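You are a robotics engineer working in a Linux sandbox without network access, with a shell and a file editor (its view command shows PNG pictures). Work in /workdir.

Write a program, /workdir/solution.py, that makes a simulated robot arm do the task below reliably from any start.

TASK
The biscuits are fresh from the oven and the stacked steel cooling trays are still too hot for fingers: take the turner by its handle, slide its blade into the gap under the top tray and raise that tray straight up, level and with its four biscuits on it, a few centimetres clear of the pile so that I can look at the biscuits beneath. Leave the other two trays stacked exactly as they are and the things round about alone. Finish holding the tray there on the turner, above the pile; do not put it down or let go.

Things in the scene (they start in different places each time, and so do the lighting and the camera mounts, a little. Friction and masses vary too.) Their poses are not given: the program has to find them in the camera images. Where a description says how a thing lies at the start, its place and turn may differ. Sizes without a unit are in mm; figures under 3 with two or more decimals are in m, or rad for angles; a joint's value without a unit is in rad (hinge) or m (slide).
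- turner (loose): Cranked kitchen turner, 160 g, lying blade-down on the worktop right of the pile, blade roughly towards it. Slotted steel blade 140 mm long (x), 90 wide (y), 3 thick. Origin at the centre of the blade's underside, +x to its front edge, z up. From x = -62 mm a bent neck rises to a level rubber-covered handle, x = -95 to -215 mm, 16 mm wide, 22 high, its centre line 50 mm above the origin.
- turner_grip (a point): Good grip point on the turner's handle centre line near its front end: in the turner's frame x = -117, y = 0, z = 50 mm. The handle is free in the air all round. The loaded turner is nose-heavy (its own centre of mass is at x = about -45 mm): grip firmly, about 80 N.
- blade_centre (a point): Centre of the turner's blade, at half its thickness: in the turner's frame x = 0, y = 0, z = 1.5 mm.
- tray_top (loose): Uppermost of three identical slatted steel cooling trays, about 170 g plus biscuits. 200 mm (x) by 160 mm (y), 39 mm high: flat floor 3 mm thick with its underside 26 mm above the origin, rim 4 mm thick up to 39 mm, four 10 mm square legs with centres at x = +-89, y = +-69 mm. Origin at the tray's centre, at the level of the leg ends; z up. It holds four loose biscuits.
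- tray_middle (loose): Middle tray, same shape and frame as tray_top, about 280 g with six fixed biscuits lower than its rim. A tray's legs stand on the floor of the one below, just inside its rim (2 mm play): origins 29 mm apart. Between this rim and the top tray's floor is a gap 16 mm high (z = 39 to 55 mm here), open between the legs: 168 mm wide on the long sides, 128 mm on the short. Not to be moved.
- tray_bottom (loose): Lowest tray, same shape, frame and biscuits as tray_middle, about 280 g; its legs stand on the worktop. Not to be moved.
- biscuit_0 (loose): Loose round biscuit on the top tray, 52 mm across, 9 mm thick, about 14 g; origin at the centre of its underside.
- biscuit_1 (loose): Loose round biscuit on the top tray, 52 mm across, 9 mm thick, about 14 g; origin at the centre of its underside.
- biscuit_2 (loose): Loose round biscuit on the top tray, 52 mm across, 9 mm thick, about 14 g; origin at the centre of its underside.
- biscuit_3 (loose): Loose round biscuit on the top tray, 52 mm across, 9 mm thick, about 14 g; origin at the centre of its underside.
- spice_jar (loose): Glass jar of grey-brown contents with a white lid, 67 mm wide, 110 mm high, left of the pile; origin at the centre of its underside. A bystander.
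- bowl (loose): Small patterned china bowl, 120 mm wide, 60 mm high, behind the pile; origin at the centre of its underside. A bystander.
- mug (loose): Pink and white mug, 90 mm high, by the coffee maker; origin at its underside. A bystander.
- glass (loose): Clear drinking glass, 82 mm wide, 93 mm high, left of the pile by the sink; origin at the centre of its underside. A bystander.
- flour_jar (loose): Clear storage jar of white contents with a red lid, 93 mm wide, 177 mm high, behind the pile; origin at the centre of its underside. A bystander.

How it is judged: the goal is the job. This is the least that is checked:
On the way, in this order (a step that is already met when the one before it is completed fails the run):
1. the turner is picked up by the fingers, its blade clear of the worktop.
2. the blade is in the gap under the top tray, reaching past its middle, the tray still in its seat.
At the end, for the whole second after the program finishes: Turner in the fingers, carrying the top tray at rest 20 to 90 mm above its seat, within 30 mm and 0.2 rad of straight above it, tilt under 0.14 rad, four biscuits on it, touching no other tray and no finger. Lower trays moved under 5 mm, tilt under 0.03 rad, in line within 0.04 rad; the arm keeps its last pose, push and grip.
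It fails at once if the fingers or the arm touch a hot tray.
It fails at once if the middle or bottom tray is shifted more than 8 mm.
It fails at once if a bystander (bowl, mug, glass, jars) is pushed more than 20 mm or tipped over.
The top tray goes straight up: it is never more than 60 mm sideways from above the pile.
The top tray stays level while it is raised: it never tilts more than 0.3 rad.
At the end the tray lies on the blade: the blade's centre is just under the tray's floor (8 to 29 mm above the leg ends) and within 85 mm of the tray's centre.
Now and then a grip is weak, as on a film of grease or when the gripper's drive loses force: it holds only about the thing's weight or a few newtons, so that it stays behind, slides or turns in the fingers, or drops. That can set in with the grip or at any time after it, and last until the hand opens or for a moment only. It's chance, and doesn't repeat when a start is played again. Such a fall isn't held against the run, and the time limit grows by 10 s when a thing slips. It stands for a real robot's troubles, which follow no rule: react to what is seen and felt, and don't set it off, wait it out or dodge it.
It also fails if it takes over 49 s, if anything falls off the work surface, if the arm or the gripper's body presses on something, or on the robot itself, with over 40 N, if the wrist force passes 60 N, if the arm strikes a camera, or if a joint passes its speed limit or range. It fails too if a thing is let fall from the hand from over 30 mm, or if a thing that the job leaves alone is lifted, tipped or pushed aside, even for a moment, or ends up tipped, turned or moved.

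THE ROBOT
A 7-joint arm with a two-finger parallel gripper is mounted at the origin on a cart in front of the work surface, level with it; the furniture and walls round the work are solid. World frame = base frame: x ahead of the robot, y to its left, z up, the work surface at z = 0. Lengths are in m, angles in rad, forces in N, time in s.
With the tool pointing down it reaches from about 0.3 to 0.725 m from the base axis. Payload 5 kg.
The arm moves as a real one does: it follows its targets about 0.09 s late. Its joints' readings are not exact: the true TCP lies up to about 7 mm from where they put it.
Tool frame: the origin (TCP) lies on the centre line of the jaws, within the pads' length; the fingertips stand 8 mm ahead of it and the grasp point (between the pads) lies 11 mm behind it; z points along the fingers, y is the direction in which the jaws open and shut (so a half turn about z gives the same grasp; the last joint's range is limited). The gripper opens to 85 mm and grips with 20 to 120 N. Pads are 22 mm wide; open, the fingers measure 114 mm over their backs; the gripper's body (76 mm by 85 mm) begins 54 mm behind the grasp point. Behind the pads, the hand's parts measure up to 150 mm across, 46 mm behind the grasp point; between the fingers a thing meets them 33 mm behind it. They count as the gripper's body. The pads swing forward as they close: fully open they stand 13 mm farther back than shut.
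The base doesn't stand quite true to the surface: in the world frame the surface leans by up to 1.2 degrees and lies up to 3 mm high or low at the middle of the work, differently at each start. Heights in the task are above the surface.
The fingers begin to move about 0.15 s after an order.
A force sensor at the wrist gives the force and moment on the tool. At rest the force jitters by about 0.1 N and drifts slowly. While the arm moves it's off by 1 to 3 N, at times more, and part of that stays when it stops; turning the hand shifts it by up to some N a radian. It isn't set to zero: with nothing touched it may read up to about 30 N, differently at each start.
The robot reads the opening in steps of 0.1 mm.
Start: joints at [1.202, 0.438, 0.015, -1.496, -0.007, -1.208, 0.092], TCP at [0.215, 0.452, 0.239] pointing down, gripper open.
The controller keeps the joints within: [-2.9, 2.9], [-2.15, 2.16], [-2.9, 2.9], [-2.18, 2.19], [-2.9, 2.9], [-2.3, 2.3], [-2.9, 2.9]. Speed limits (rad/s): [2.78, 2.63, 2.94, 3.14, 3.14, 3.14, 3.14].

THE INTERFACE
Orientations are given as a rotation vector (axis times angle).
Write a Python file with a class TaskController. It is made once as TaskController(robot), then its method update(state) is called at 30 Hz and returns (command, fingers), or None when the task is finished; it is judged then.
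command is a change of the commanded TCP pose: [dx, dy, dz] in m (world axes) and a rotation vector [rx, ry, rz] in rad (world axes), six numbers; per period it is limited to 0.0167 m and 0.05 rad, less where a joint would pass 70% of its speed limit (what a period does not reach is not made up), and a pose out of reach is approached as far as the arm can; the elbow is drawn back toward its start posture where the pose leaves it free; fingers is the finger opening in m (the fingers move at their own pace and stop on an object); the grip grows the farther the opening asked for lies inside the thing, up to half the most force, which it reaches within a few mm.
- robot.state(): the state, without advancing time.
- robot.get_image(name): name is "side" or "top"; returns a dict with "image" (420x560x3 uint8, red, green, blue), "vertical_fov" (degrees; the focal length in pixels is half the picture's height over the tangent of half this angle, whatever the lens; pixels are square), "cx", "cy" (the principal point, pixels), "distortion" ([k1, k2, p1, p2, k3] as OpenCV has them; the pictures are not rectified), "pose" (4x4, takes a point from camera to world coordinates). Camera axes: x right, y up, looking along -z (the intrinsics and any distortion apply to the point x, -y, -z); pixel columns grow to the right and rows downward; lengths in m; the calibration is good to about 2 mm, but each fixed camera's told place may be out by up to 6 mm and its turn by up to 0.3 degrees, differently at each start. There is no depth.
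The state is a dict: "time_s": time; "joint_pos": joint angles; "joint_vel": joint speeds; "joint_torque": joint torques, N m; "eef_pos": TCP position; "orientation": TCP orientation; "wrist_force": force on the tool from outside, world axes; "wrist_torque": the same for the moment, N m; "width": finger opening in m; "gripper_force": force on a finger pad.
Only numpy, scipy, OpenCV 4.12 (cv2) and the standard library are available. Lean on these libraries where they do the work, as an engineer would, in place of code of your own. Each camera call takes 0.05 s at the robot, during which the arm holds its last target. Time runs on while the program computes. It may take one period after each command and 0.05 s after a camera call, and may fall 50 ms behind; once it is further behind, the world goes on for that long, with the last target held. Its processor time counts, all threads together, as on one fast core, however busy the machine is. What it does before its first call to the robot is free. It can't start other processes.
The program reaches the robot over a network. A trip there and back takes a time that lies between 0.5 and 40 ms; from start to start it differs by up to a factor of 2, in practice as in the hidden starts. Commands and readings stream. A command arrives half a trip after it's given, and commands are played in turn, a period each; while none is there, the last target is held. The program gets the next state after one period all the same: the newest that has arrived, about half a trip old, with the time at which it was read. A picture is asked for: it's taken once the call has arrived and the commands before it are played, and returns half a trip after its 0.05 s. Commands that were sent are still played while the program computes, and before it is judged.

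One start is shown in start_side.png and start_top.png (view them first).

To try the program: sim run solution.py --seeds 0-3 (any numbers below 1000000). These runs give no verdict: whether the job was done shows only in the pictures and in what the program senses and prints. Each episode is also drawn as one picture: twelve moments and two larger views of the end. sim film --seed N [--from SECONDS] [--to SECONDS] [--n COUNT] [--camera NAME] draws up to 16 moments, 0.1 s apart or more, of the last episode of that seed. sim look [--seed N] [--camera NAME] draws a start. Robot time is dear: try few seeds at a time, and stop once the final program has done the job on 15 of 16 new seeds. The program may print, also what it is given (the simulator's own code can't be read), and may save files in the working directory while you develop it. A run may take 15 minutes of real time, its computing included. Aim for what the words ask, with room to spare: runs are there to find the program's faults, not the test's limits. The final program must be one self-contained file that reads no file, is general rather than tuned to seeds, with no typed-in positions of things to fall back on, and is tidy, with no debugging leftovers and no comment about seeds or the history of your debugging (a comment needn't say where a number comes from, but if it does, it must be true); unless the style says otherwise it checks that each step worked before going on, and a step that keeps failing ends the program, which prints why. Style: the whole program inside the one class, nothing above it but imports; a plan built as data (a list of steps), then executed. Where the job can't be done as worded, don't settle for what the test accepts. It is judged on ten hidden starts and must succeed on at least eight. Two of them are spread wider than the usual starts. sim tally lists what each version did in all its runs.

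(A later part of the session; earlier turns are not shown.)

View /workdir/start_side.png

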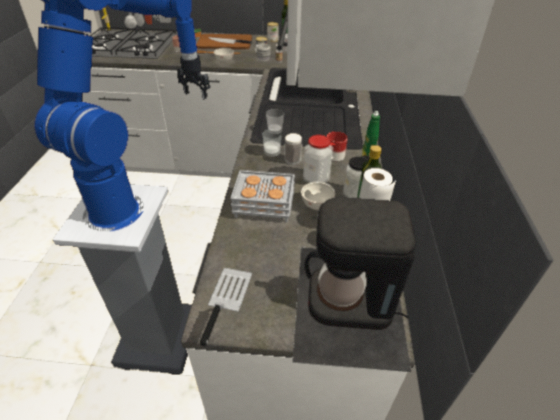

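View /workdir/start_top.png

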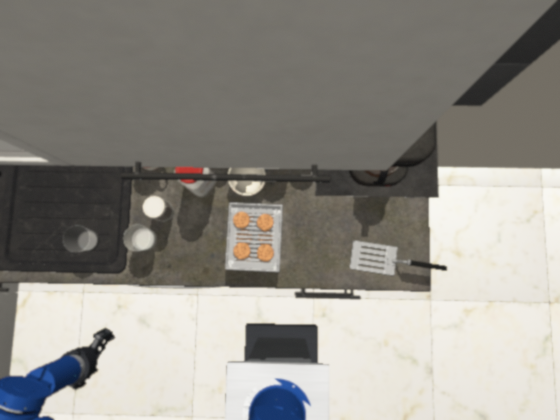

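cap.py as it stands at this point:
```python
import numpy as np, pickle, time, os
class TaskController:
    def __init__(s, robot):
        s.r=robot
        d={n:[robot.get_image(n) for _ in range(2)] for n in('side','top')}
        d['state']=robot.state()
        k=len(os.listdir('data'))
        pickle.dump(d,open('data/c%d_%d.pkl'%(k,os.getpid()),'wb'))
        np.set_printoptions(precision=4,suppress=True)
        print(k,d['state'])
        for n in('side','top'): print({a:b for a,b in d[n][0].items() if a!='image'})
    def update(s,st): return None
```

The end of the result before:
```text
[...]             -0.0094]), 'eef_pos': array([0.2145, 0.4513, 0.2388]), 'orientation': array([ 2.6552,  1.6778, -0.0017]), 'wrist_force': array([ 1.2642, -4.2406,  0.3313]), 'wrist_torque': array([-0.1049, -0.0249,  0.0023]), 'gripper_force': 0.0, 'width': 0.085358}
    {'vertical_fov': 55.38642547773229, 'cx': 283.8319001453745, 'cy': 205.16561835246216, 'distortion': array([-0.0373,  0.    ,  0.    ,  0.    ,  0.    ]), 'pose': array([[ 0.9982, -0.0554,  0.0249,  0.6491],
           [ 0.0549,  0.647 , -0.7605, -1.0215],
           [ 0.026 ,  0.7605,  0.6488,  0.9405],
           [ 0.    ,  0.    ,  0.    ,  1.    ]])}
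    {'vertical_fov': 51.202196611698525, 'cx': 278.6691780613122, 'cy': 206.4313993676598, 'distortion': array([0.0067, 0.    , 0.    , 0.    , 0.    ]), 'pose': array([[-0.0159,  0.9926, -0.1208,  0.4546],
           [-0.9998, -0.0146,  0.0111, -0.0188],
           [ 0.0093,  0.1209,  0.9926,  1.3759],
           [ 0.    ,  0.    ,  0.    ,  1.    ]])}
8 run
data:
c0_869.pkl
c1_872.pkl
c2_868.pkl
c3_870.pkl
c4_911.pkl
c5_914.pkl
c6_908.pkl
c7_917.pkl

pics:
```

```bash
cd /workdir; cat > mont.py <<'E'
import pickle,glob,cv2,numpy as np
fs=sorted(glob.glob('data/c*.pkl'))
T=[];S=[]
for f in fs[:8]:
    d=pickle.load(open(f,'rb'))
    T.append(cv2.resize(d['top'][0]['image'][150:330,190:500,::-1],None,fx=2.5,fy=2.5,interpolation=cv2.INTER_CUBIC))
    S.append(cv2.resize(d['side'][0]['image'][130:380,170:360,::-1],None,fx=2.5,fy=2.5,interpolation=cv2.INTER_CUBIC))
cv2.imwrite('t.png',np.vstack([np.hstack(T[i:i+2]) for i in range(0,8,2)]))
cv2.imwrite('s.png',np.vstack([np.hstack(S[i:i+4]) for i in range(0,8,4)]))
d=pickle.load(open(fs[0],'rb'))
print((d['top'][0]['image'].astype(float)-d['top'][1]['image']).std())
E
python3 mont.py
```

View /workdir/t.png

View /workdir/s.png

```text
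0.7057129307754056
```

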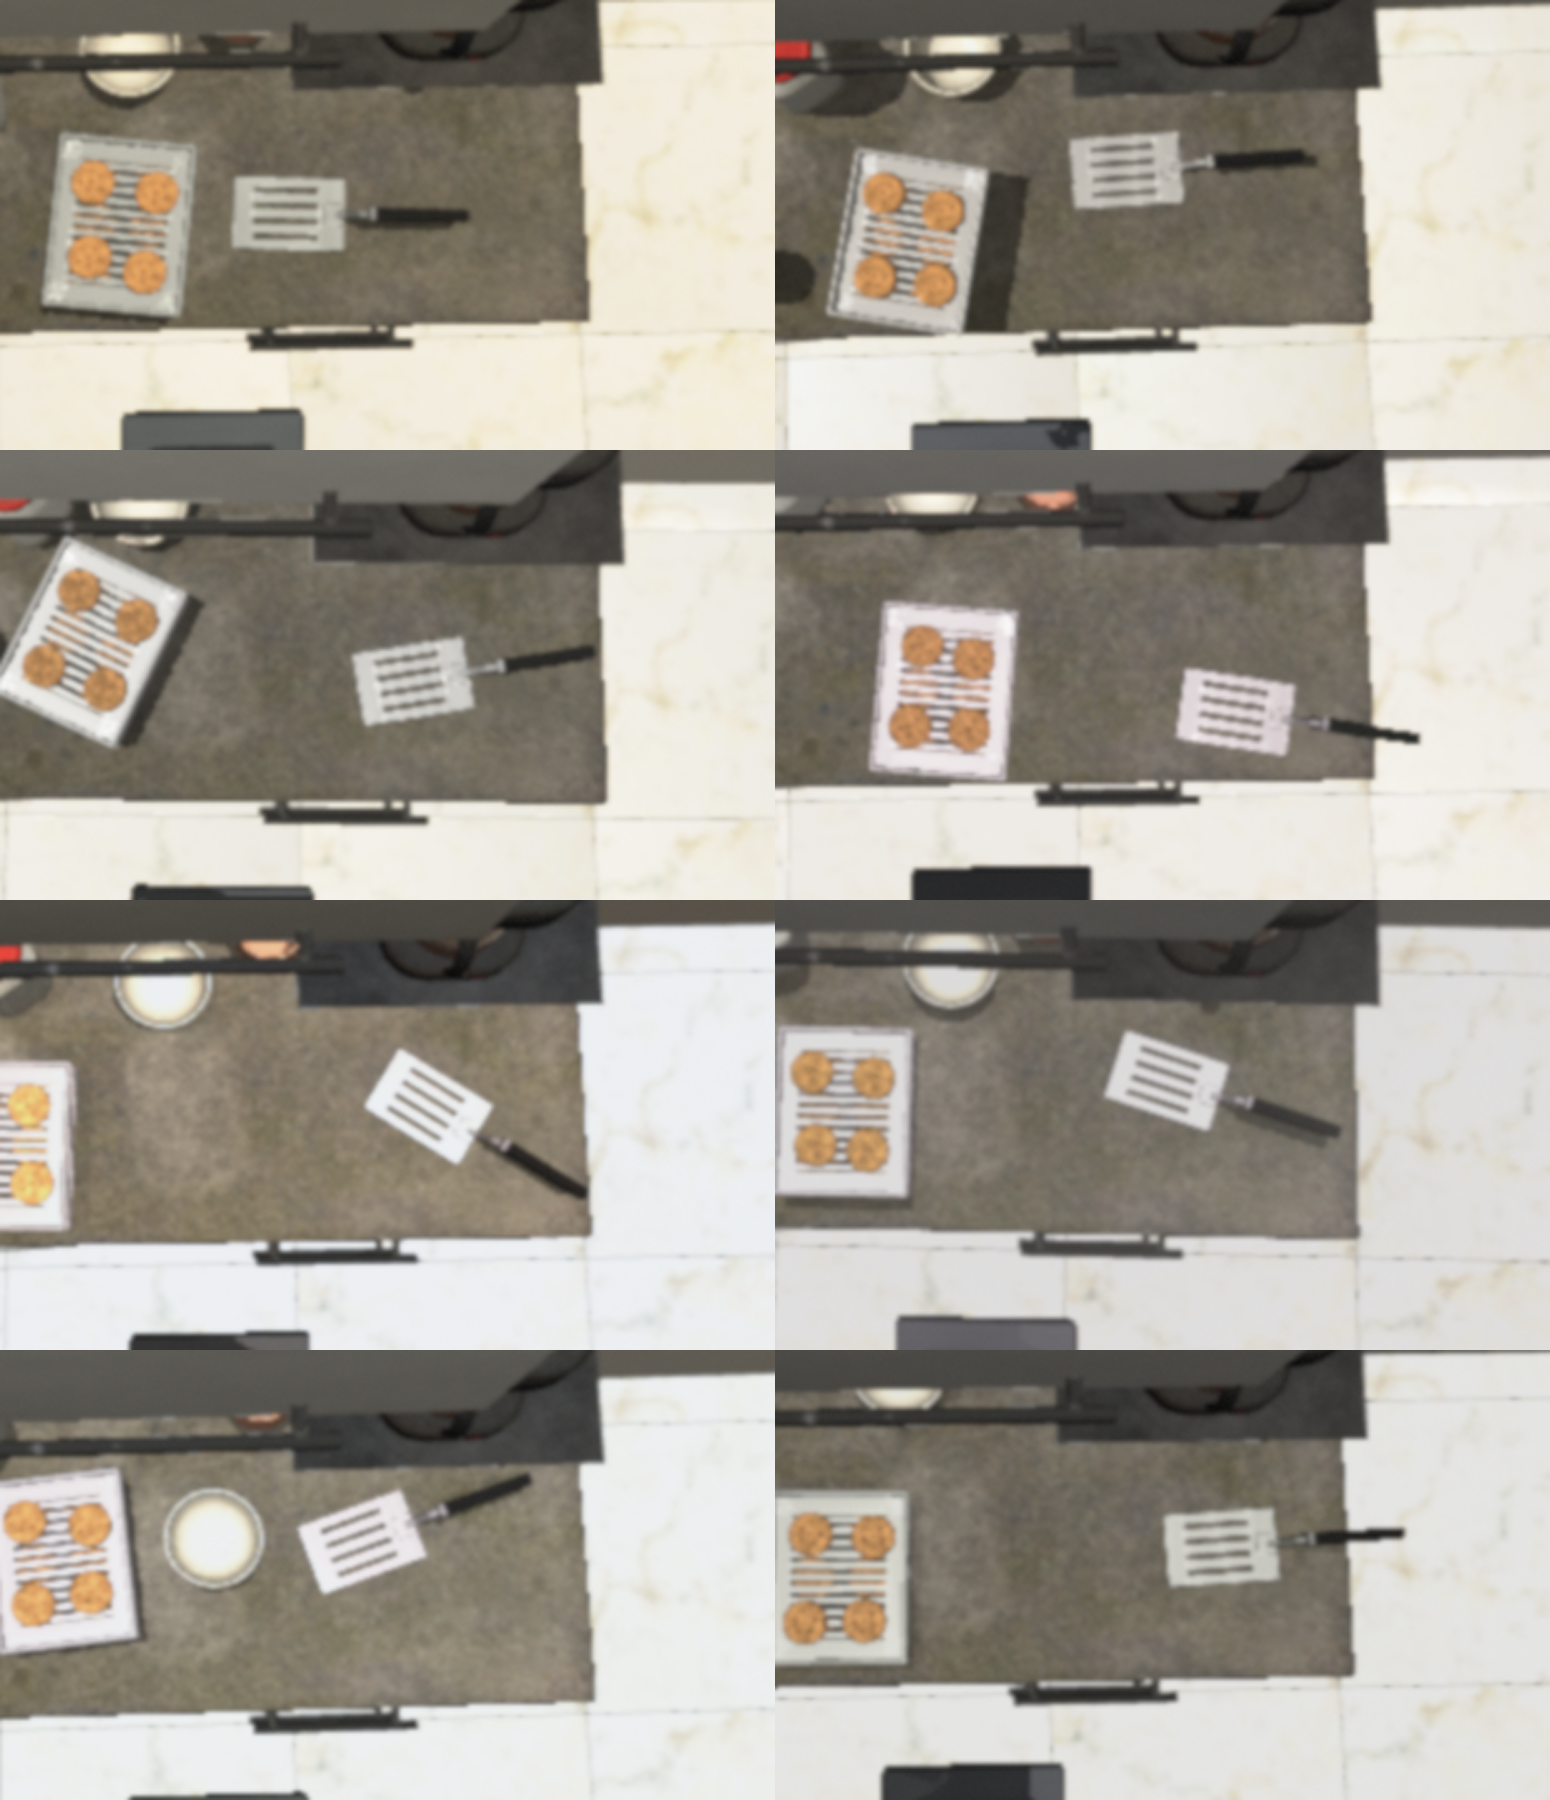

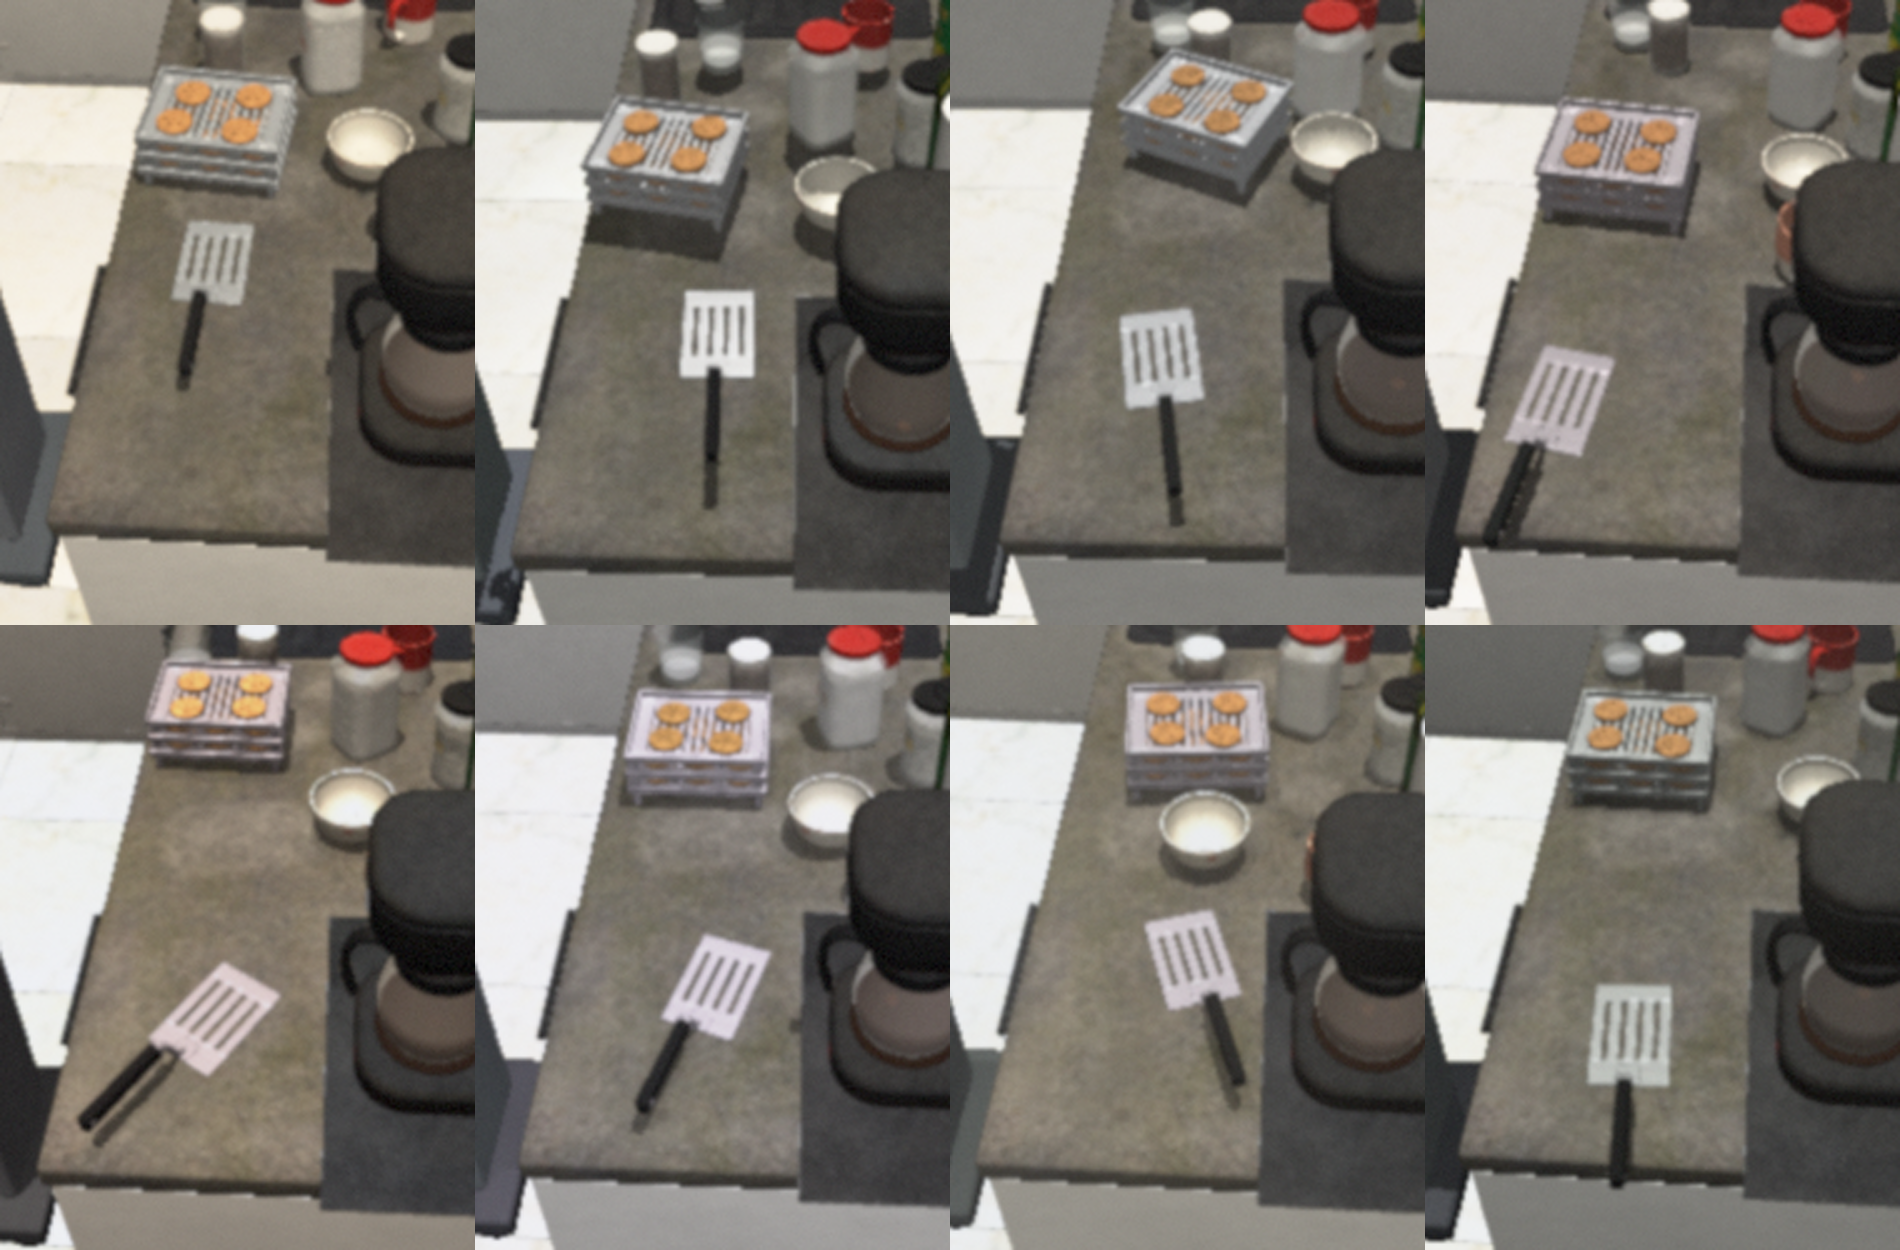

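```bash
cd /workdir; sed -i 's/^        print(k.*$//; s/^        for n in.*print.*$//' cap.py; sim run cap.py --seeds 8-23 | grep -c ran
cat > rect.py <<'E'
import pickle,glob,cv2,numpy as np
def proj(s,P):
    T=s['pose'];c=(P-T[:3,3])@T[:3,:3]
    x=c[...,0]/-c[...,2];y=c[...,1]/c[...,2]
    f=210/np.tan(np.radians(s['vertical_fov'])/2);k=1+s['distortion'][0]*(x*x+y*y)
    return np.stack([s['cx']+f*x*k,s['cy']+f*y*k],-1)
def rect(s,z,x0,x1,y0,y1,r):
    X,Y=np.meshgrid(np.arange(x1,x0,-r),np.arange(y1,y0,-r),indexing='ij')
    uv=proj(s,np.stack([X,Y,X*0+z],-1)).astype('f4')
    return cv2.remap(s['image'],uv[...,0],uv[...,1],cv2.INTER_CUBIC)[...,::-1]
if __name__=='__main__':
    fs=sorted(glob.glob('data/c*.pkl'))
    T=[rect(pickle.load(open(f,'rb'))['top'][0],0.0,0.25,0.75,-0.7,0.5,0.0025) for f in fs]
    cv2.imwrite('t.png',np.vstack([np.hstack(T[i:i+4]) for i in range(0,24,4)]))
    d=pickle.load(open(glob.glob('data/c0_*')[0],'rb'))
    cv2.imwrite('s.png',np.vstack([rect(d[c][0],z,0.3,0.6,-0.5,0.25,0.0005) for c,z in(('top',0.003),('side',0.003),('side',0.097))]))
E
python3 rect.py
```

View /workdir/t.png

View /workdir/s.png

```text
16
```

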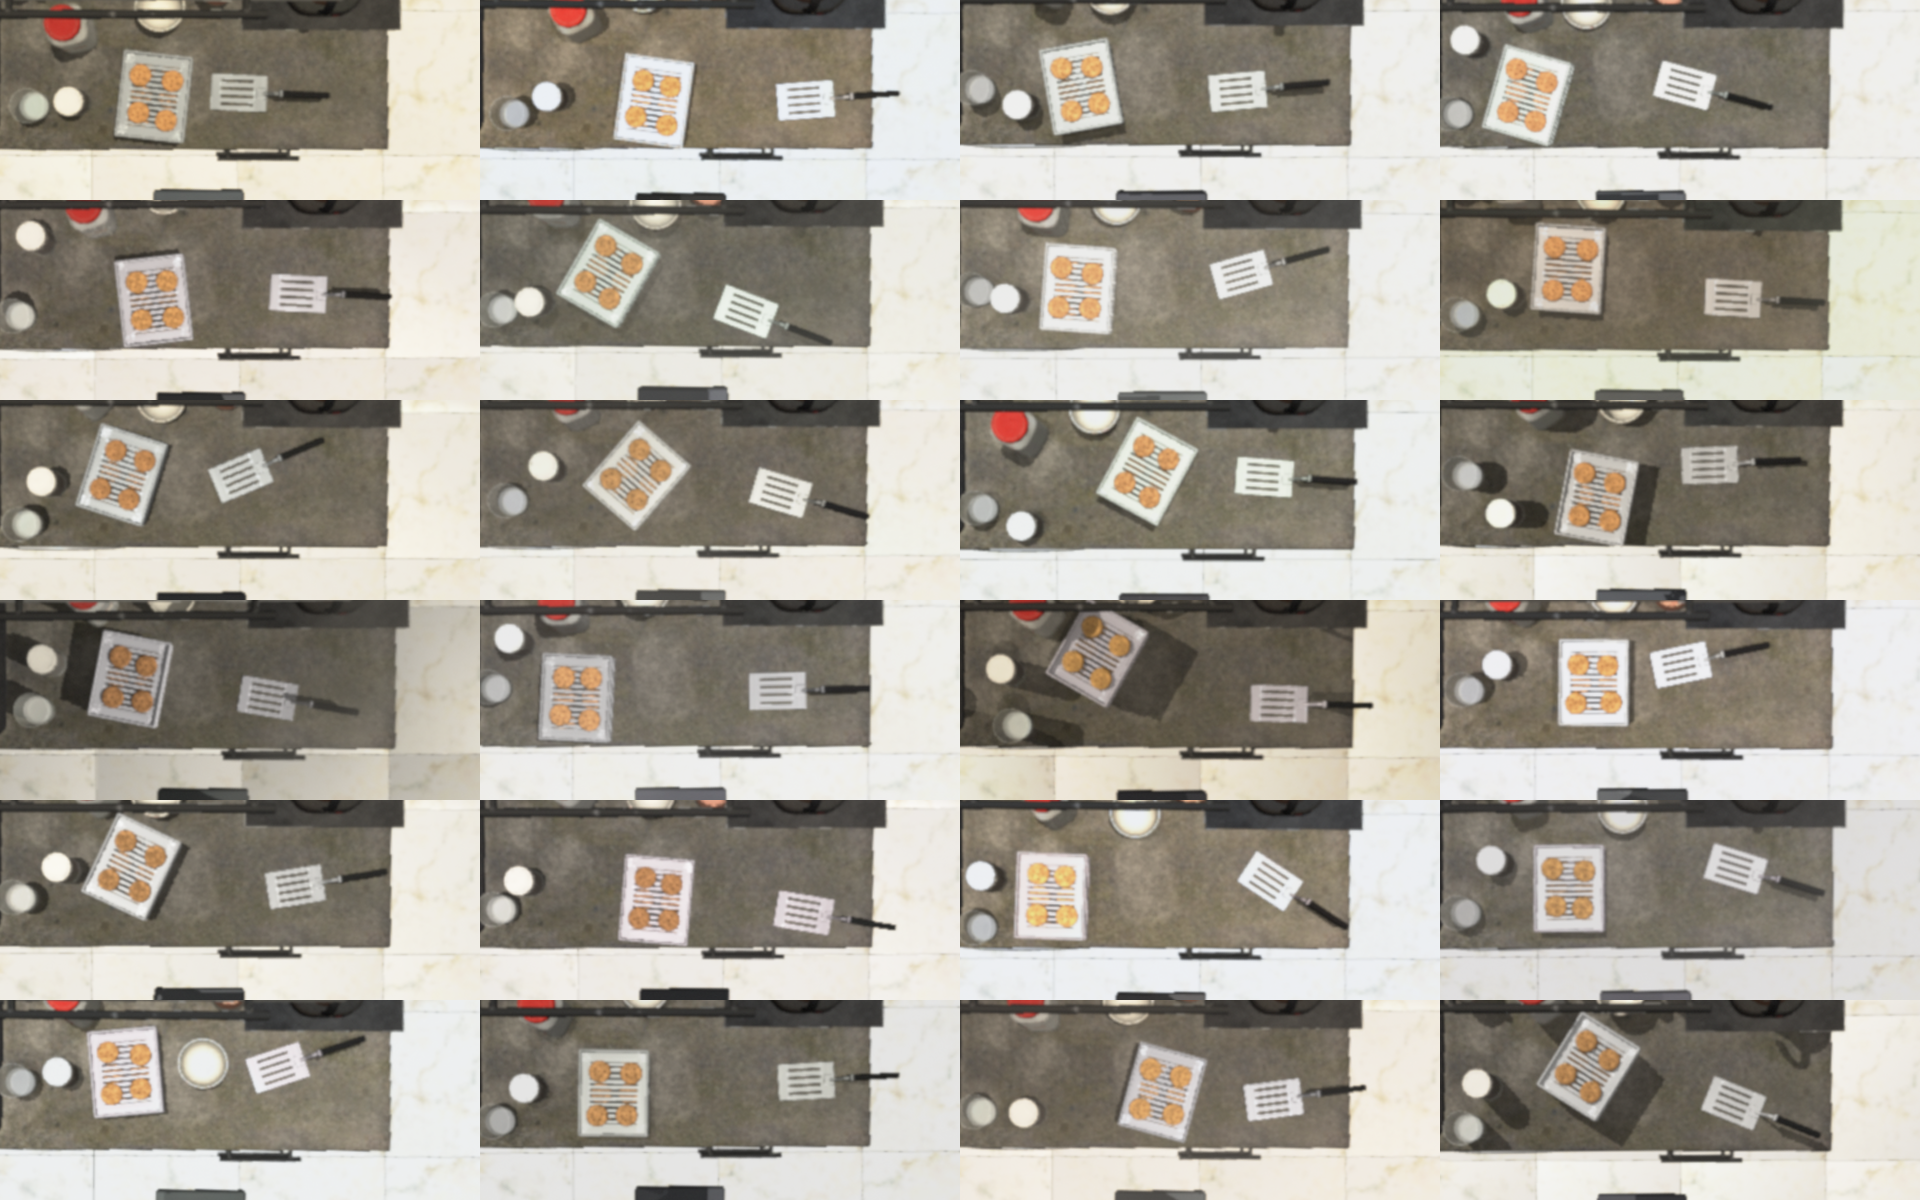

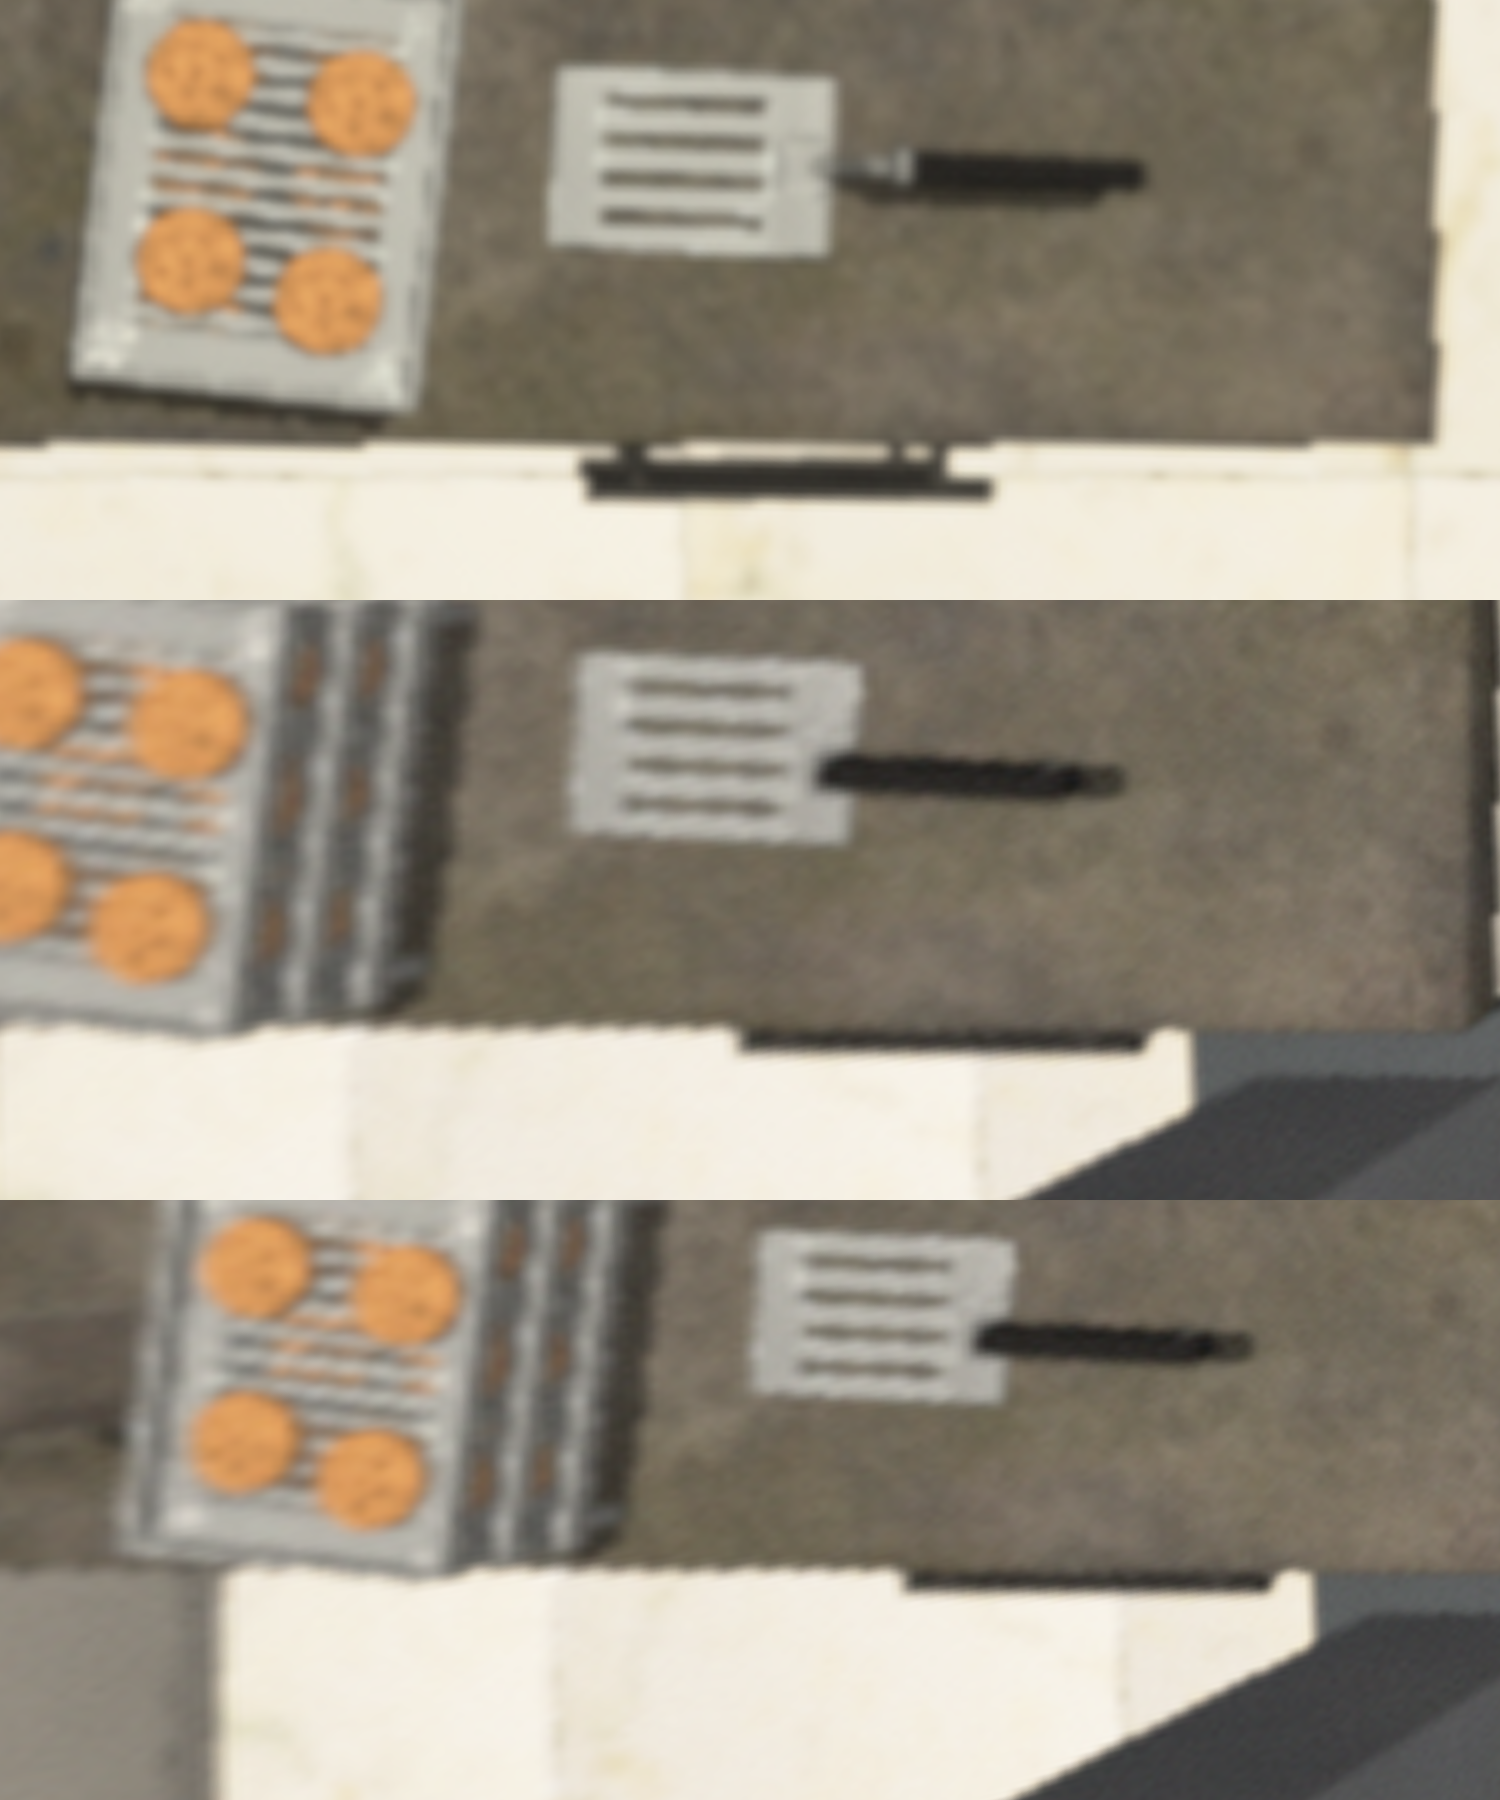

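```bash
cd /workdir; cat > vis.py <<'E'
import cv2
import numpy as np
from scipy.ndimage import gaussian_filter1d, map_coordinates
from scipy.optimize import least_squares
from scipy.spatial.transform import Rotation

class V:
    CELL=0.0025
    AREA=(0.25,0.80,-0.75,0.50)
    @staticmethod
    def frame(pos, yaw=0.0, pitch=0.0, roll=0.0):
        T=np.eye(4); T[:3,:3]=Rotation.from_euler('ZYX',[yaw,pitch,roll]).as_matrix(); T[:3,3]=pos
        return T
    @staticmethod
    def apply(T,p): return np.asarray(p)@T[:3,:3].T+T[:3,3]
    def project(self,shot,pts):
        c=self.apply(np.linalg.inv(shot['pose']),pts)
        xy=np.stack([-c[...,0],c[...,1]],-1)/c[...,2:]
        k1,k2,_,_,k3=shot['distortion']
        r2=(xy**2).sum(-1,keepdims=True)
        f=shot['image'].shape[0]/2/np.tan(np.radians(shot['vertical_fov'])/2)
        return f*xy*(1+r2*(k1+r2*(k2+r2*k3)))+(shot['cx'],shot['cy'])
    def plan_view(self,shot,z):
        x0,x1,y0,y1=self.AREA
        X,Y=np.meshgrid(np.arange(x0,x1,self.CELL),np.arange(y0,y1,self.CELL),indexing='ij')
        uv=self.project(shot,np.dstack([X,Y,np.full_like(X,z)])).astype(np.float32)
        return cv2.remap(shot['image'],uv,None,cv2.INTER_LINEAR).astype(np.float32)
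    def match(self,view,pattern,reach,yaws):
        n=int(reach/self.CELL)
        X,Y=np.mgrid[-n:n+1,-n:n+1]*self.CELL
        view=cv2.copyMakeBorder(view,n,n,n,n,cv2.BORDER_REPLICATE)
        best=(-1,)
        for yaw in yaws:
            c,s=np.cos(yaw),np.sin(yaw)
            t=cv2.GaussianBlur(pattern(c*X+s*Y,c*Y-s*X).astype(np.float32),(0,0),1.0)
            _,sc,_,(col,row)=cv2.minMaxLoc(cv2.matchTemplate(view,t,cv2.TM_CCOEFF_NORMED))
            best=max(best,(sc,self.AREA[0]+row*self.CELL,self.AREA[2]+col*self.CELL,yaw))
        return best
    def spot_turner(self,top):
        v=np.log(self.plan_view(top,0.003).mean(2)+10)
        def pat(x,y):
            slot=(abs(x-0.004)<0.040)&(abs(abs(abs(y)-0.019)-0.0095)<0.003)
            return (abs(x)<0.07)&(abs(y)<0.045)&~slot
        return self.match(v,pat,0.08,np.arange(0,np.pi,0.08))
    def spot_pile(self,top):
        r,g,b=cv2.split(self.plan_view(top,0.096))
        o=((r-b)/(r+b+10)>0.27)&(g>0.45*r)&(g<0.93*r)
        def pat(x,y): return np.hypot(abs(x)-0.047,abs(y)-0.034)<0.026
        return self.match(o.astype(np.float32)+1e-3*g/255,pat,0.09,np.arange(-1.57,1.57,0.08))
E
cat > tv.py <<'E'
from vis import *
import pickle,glob,time
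v=V()
for f in sorted(glob.glob('data/c*.pkl')):
    d=pickle.load(open(f,'rb'));t=time.process_time()
    a=v.spot_turner(d['top'][0]);b=v.spot_pile(d['top'][0])
    print(f,np.round(a,3),np.round(b,3),round(time.process_time()-t,2))
E
python3 tv.py
```

```text
data/c0_869.pkl [ 0.971  0.52  -0.095  1.52 ] [ 0.86   0.505  0.108 -0.13 ] 0.25
data/c10_994.pkl [ 0.968  0.5   -0.312  1.68 ] [ 0.831  0.492  0.062 -0.21 ] 0.24
data/c11_993.pkl [ 0.973  0.522 -0.192  1.68 ] [0.849 0.528 0.185 0.19 ] 0.24
data/c12_1025.pkl [ 0.978  0.538 -0.11   1.28 ] [ 0.834  0.505  0.265 -0.29 ] 0.24
data/c13_1031.pkl [ 0.967  0.518 -0.245  1.52 ] [0.855 0.495 0.108 0.11 ] 0.24
data/c14_1028.pkl [ 0.98   0.473 -0.162  1.2  ] [ 0.844  0.562  0.167 -0.61 ] 0.24
data/c15_1034.pkl [ 0.984  0.565 -0.202  1.84 ] [ 0.807  0.522  0.195 -0.05 ] 0.24
data/c16_1060.pkl [ 0.966  0.505 -0.23   1.52 ] [ 0.875  0.57   0.165 -0.05 ] 0.24
data/c17_1063.pkl [ 0.968  0.56  -0.1    2.   ] [ 0.885  0.555  0.18  -0.37 ] 0.24
data/c18_1076.pkl [ 0.976  0.52  -0.25   1.28 ] [ 0.821  0.555  0.1   -0.69 ] 0.24
data/c19_1057.pkl [ 0.963  0.558 -0.26   1.52 ] [ 0.858  0.562  0.032 -0.53 ] 0.24
data/c1_872.pkl [ 0.972  0.588 -0.172  1.6  ] [ 0.844  0.502  0.098 -0.13 ] 0.25
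data/c20_1089.pkl [ 0.915  0.505 -0.167  1.36 ] [ 0.842  0.545  0.165 -0.21 ] 0.25
data/c21_1092.pkl [ 0.959  0.525 -0.242  1.6  ] [ 0.858  0.505  0.243 -0.05 ] 0.25
data/c22_1103.pkl [ 0.959  0.492 -0.295  1.52 ] [ 0.859  0.607  0.15  -0.53 ] 0.24
data/c23_1100.pkl [ 0.968  0.588 -0.1    1.76 ] [0.814 0.538 0.11  0.03 ] 0.24
data/c2_868.pkl [ 0.97   0.535 -0.238  1.76 ] [ 0.828  0.575  0.157 -0.45 ] 0.24
data/c3_870.pkl [ 0.961  0.47  -0.308  1.44 ] [ 0.823  0.498  0.055 -0.13 ] 0.25
data/c4_911.pkl [ 0.965  0.548 -0.275  0.96 ] [ 0.846  0.508  0.25  -0.05 ] 0.25
data/c5_914.pkl [ 0.977  0.58  -0.238  1.28 ] [0.809 0.525 0.165 0.03 ] 0.25
data/c6_908.pkl [ 0.975  0.582 -0.192  1.92 ] [0.811 0.565 0.175 0.03 ] 0.25
data/c7_917.pkl [ 0.971  0.548 -0.312  1.6  ] [ 0.858  0.512  0.155 -0.05 ] 0.25
data/c8_995.pkl [ 0.968  0.502 -0.282  1.68 ] [ 0.858  0.518 -0.002 -0.21 ] 0.24
data/c9_992.pkl [ 0.98   0.492 -0.233  1.2  ] [ 0.84   0.572  0.123 -0.61 ] 0.25
```

```bash
cd /workdir; cat >> vis.py <<'E'

    @staticmethod
    def line(a,b,normal,slot=False,step=0.006):
        n=int(np.linalg.norm(np.subtract(b,a))/step)+1
        return np.hstack([np.linspace(a,b,n),np.tile([*normal,0,slot],(n,1))])
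    def blade_marks(self):
        z=0.002
        m=[self.line((0.07,-0.039,z),(0.07,0.039,z),(1,0),step=0.003)]
        for s in(-1,1):
            m+=[self.line((-0.064,s*0.045,z),(0.064,s*0.045,z),(0,s)),
                self.line((-0.07,s*0.02,z),(-0.07,s*0.04,z),(-1,0),step=0.003)]
            m+=[self.line((-0.028,s*y,z),(0.036,s*y,z),(0,s),True) for y in(0.0095,0.0285)]
        return np.vstack(m)
    def rim_marks(self,shot,T):
        eye=self.apply(np.linalg.inv(T),shot['pose'][:3,3]); m=[]; z=0.097
        for s in(-1,1):
            if s*eye[0]<0.13: m.append(self.line((s*0.1,-0.07,z),(s*0.1,0.07,z),(s,0)))
            if s*eye[1]<0.11: m.append(self.line((-0.09,s*0.08,z),(0.09,s*0.08,z),(0,s)))
        return np.vstack(m)
    def find_edges(self,shot,T,marks,reach):
        g=shot['image'].astype(np.float32).mean(2)
        p=self.project(shot,self.apply(T,marks[:,:3]))
        t=self.project(shot,self.apply(T,marks[:,:3]+1e-3*np.cross((0,0,1),marks[:,3:6])))-p
        n=np.stack([t[:,1],-t[:,0]],1)/np.linalg.norm(t,axis=1,keepdims=True)
        out=self.project(shot,self.apply(T,marks[:,:3]+1e-3*marks[:,3:6]))-p
        n*=np.sign((n*out).sum(1,keepdims=True))
        s=np.arange(-reach-3,reach+3.01,0.1)
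        uv=p[:,None]+s[:,None]*n[:,None]
        prof=map_coordinates(g,[uv[...,1],uv[...,0]],order=1,mode='nearest')
        resp=np.where(marks[:,6:]>0,150*gaussian_filter1d(prof,7,order=2),-10*gaussian_filter1d(prof,6,order=1))[:,30:-30]
        k=resp.argmax(1); peak=resp.max(1)
        ok=(k>0)&(k<resp.shape[1]-1)&(peak>0.06*prof.max(1))
        return marks[ok,:3],(p+s[30:-30][k,None]*n)[ok],n[ok]
    def fit(self,views,pose_of,prior,reaches=(3,2,1.5)):
        prior=np.asarray(prior);x=np.zeros(len(prior))
        for reach in reaches:
            found=[(shot,*self.find_edges(shot,pose_of(x,i),marks,reach)) for i,(shot,marks) in enumerate(views)]
            def res(x):
                return np.concatenate([((self.project(shot,self.apply(pose_of(x,i),P))-uv)*n).sum(1) for i,(shot,P,uv,n) in enumerate(found)]+[0.3*x/prior])
            r=least_squares(res,x,loss='cauchy',f_scale=0.4,x_scale=prior,max_nfev=12,ftol=1e-4);x=r.x
        self.dbg=found,r
        return x,(abs(r.fun[:-len(x)])<0.7).sum()/sum(len(m) for _,m in views)
E
cat > tv.py <<'E'
from vis import *
import pickle,glob,time
v=V();np.set_printoptions(precision=4,suppress=True,linewidth=200);ims=[]
for f in sorted(glob.glob('data/c*.pkl')):
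    d=pickle.load(open(f,'rb'));top=d['top'][0];side=d['side'][0]
    a=v.spot_turner(top);b=v.spot_pile(top);t=time.process_time()
    T=v.frame((a[1],a[2],0),a[3]);m=v.blade_marks()
    x,q=v.fit([(top,m)],lambda x,i:T@v.frame((x[0],x[1],0),x[2]),[.01,.01,.1]);T=T@v.frame((x[0],x[1],0),x[2])
    ray=(top['pose'][:3,3]-T[:3,3]);ray/=ray[2]
    po=lambda x,i:v.frame(ray*x[0]+(x[1]*i,0,0))@T@v.frame((0,0,0),x[2],x[3],x[4])
    x2,q2=v.fit([(top,m),(side,m)],po,[.02,.02,.1,.1,.1],(6,4,2,1.5))
    P=v.frame((b[1],b[2],0),b[3]);
    y,q3=v.fit([(top,v.rim_marks(top,P))],lambda x,i:P@v.frame((x[0],x[1],0),x[2]),[.01,.01,.1],(4,2,1.5));P=P@v.frame((y[0],y[1],0),y[2])
    print(f,x,round(q,2),x2,round(q2,2),y,round(q3,2),round(time.process_time()-t,2))
    im=cv2.resize(top['image'][...,::-1],None,fx=4,fy=4,interpolation=cv2.INTER_CUBIC)
    c=v.project(top,v.apply(P,[(.1,.08,.097),(-.1,.08,.097),(-.1,-.08,.097),(.1,-.08,.097)]))*4+1.5
    cv2.polylines(im,[np.int32(np.round(c))],True,(0,0,255));u=c.mean(0).astype(int)
    ims.append(im[u[1]-160:u[1]+160,u[0]-160:u[0]+160])
cv2.imwrite('t.png',np.vstack([np.hstack(ims[i:i+6]) for i in range(0,24,6)]))
E
python3 tv.py
```

View /workdir/t.png

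```text
data/c0_869.pkl [-0.0011  0.0005 -0.0005] 1.0 [-0.0103  0.0046  0.0025 -0.0145  0.0458] 0.99 [0.004  0.0021 0.0164] 0.99 0.1
data/c10_994.pkl [ 0.0005 -0.0004 -0.0378] 1.0 [-0.004   0.0004  0.0003  0.0001  0.009 ] 1.0 [0.0032 0.0002 0.0789] 0.88 0.1
data/c11_993.pkl [-0.0003 -0.0005 -0.0192] 1.0 [ 0.0028 -0.0115  0.0012 -0.0051 -0.0065] 1.0 [ 0.0017  0.0019 -0.0135] 0.78 0.1
data/c12_1025.pkl [-0.0006 -0.      0.0219] 1.0 [-0.0025 -0.0065  0.004  -0.     -0.0014] 0.99 [0.0022 0.0022 0.0126] 1.0 0.09
data/c13_1031.pkl [ 0.0006  0.0004 -0.005 ] 1.0 [-0.0107 -0.0024  0.0017 -0.0067  0.0013] 0.99 [0.0008 0.0017 0.0042] 0.81 0.09
data/c14_1028.pkl [-0.0009 -0.0003  0.0053] 1.0 [ 0.0028 -0.0083  0.0002 -0.0048  0.0401] 0.98 [-0.0011  0.0013  0.086 ] 0.81 0.09
data/c15_1034.pkl [0.0006 0.0001 0.0012] 1.0 [-0.0077 -0.0015 -0.0004 -0.0246 -0.0132] 1.0 [ 0.0011 -0.0032 -0.024 ] 1.0 0.1
data/c16_1060.pkl [-0.0011 -0.001  -0.0076] 1.0 [-0.0122 -0.0001  0.0019 -0.0244  0.0152] 1.0 [ 0.0007  0.0037 -0.0213] 0.76 0.09
data/c17_1063.pkl [-0.0015 -0.0011 -0.034 ] 1.0 [ 0.0031 -0.0043  0.0032 -0.0016 -0.0307] 1.0 [-0.003   0.0038  0.0624] 1.0 0.09
data/c18_1076.pkl [-0.0005  0.0009 -0.0008] 1.0 [-0.0126 -0.0037 -0.0004 -0.0187  0.012 ] 1.0 [-0.0016  0.0002 -0.0249] 1.0 0.09
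data/c19_1057.pkl [ 0.0007 -0.0007 -0.0255] 1.0 [ 0.0055  0.0051 -0.0012  0.006  -0.0037] 1.0 [0.0012 0.     0.0315] 0.78 0.09
data/c1_872.pkl [-0.0003 -0.0007  0.0087] 1.0 [ 0.002  -0.0003 -0.0001 -0.0159  0.0151] 1.0 [-0.0015 -0.0082 -0.0576] 0.92 0.09
data/c20_1089.pkl [-0.0003 -0.0009  0.0408] 0.99 [ 0.0007  0.004  -0.0015 -0.0058 -0.0159] 0.99 [0.0002 0.003  0.0164] 0.76 0.09
data/c21_1092.pkl [ 0.0004  0.0011 -0.0071] 1.0 [-0.0036 -0.0122 -0.0006 -0.0004  0.0103] 1.0 [0.0007 0.0034 0.0009] 0.91 0.09
data/c22_1103.pkl [-0.0008  0.0006  0.0218] 0.98 [ 0.0062 -0.0041  0.0049  0.0058  0.0055] 1.0 [-0.0016  0.0006  0.0091] 0.65 0.09
data/c23_1100.pkl [-0.001  -0.0011  0.0192] 1.0 [ 0.0047 -0.0016  0.0002 -0.0026  0.0059] 1.0 [ 0.0025  0.0008 -0.0417] 0.95 0.09
data/c2_868.pkl [ 0.0009  0.0008 -0.0277] 1.0 [ 0.0021 -0.0052  0.0026 -0.0136 -0.0047] 1.0 [ 0.     -0.0051  0.01  ] 0.94 0.09
data/c3_870.pkl [-0.0008  0.001  -0.0397] 1.0 [-0.003   0.0043  0.0006  0.0071 -0.0234] 1.0 [-0.0011  0.0004  0.0463] 0.9 0.09
data/c4_911.pkl [0.001  0.0002 0.0309] 1.0 [-0.004  -0.0011  0.0025 -0.0229  0.0179] 0.97 [-0.002   0.0063  0.0134] 0.96 0.09
data/c5_914.pkl [-0.0004  0.0008 -0.0106] 1.0 [ 0.0105  0.0048 -0.0035  0.0048  0.0107] 0.99 [ 0.0008  0.002  -0.0316] 0.75 0.09
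data/c6_908.pkl [ 0.0003  0.0008 -0.0307] 1.0 [-0.0014  0.0032  0.0024 -0.0139 -0.0055] 1.0 [-0.      0.0016  0.0546] 1.0 0.09
data/c7_917.pkl [-0.0016 -0.0005  0.0222] 1.0 [-0.0022 -0.0056  0.0032 -0.0126  0.0092] 1.0 [0.0017 0.0018 0.0377] 1.0 0.09
data/c8_995.pkl [0.     0.0007 0.0191] 1.0 [ 0.0072 -0.0008  0.0024 -0.0119  0.0036] 1.0 [ 0.0007 -0.0036 -0.0597] 0.95 0.09
data/c9_992.pkl [ 0.0001 -0.0007 -0.0127] 1.0 [0.0015 0.0096 0.0019 0.0033 0.0117] 0.99 [0.0027 0.002  0.0507] 0.99 0.09
```

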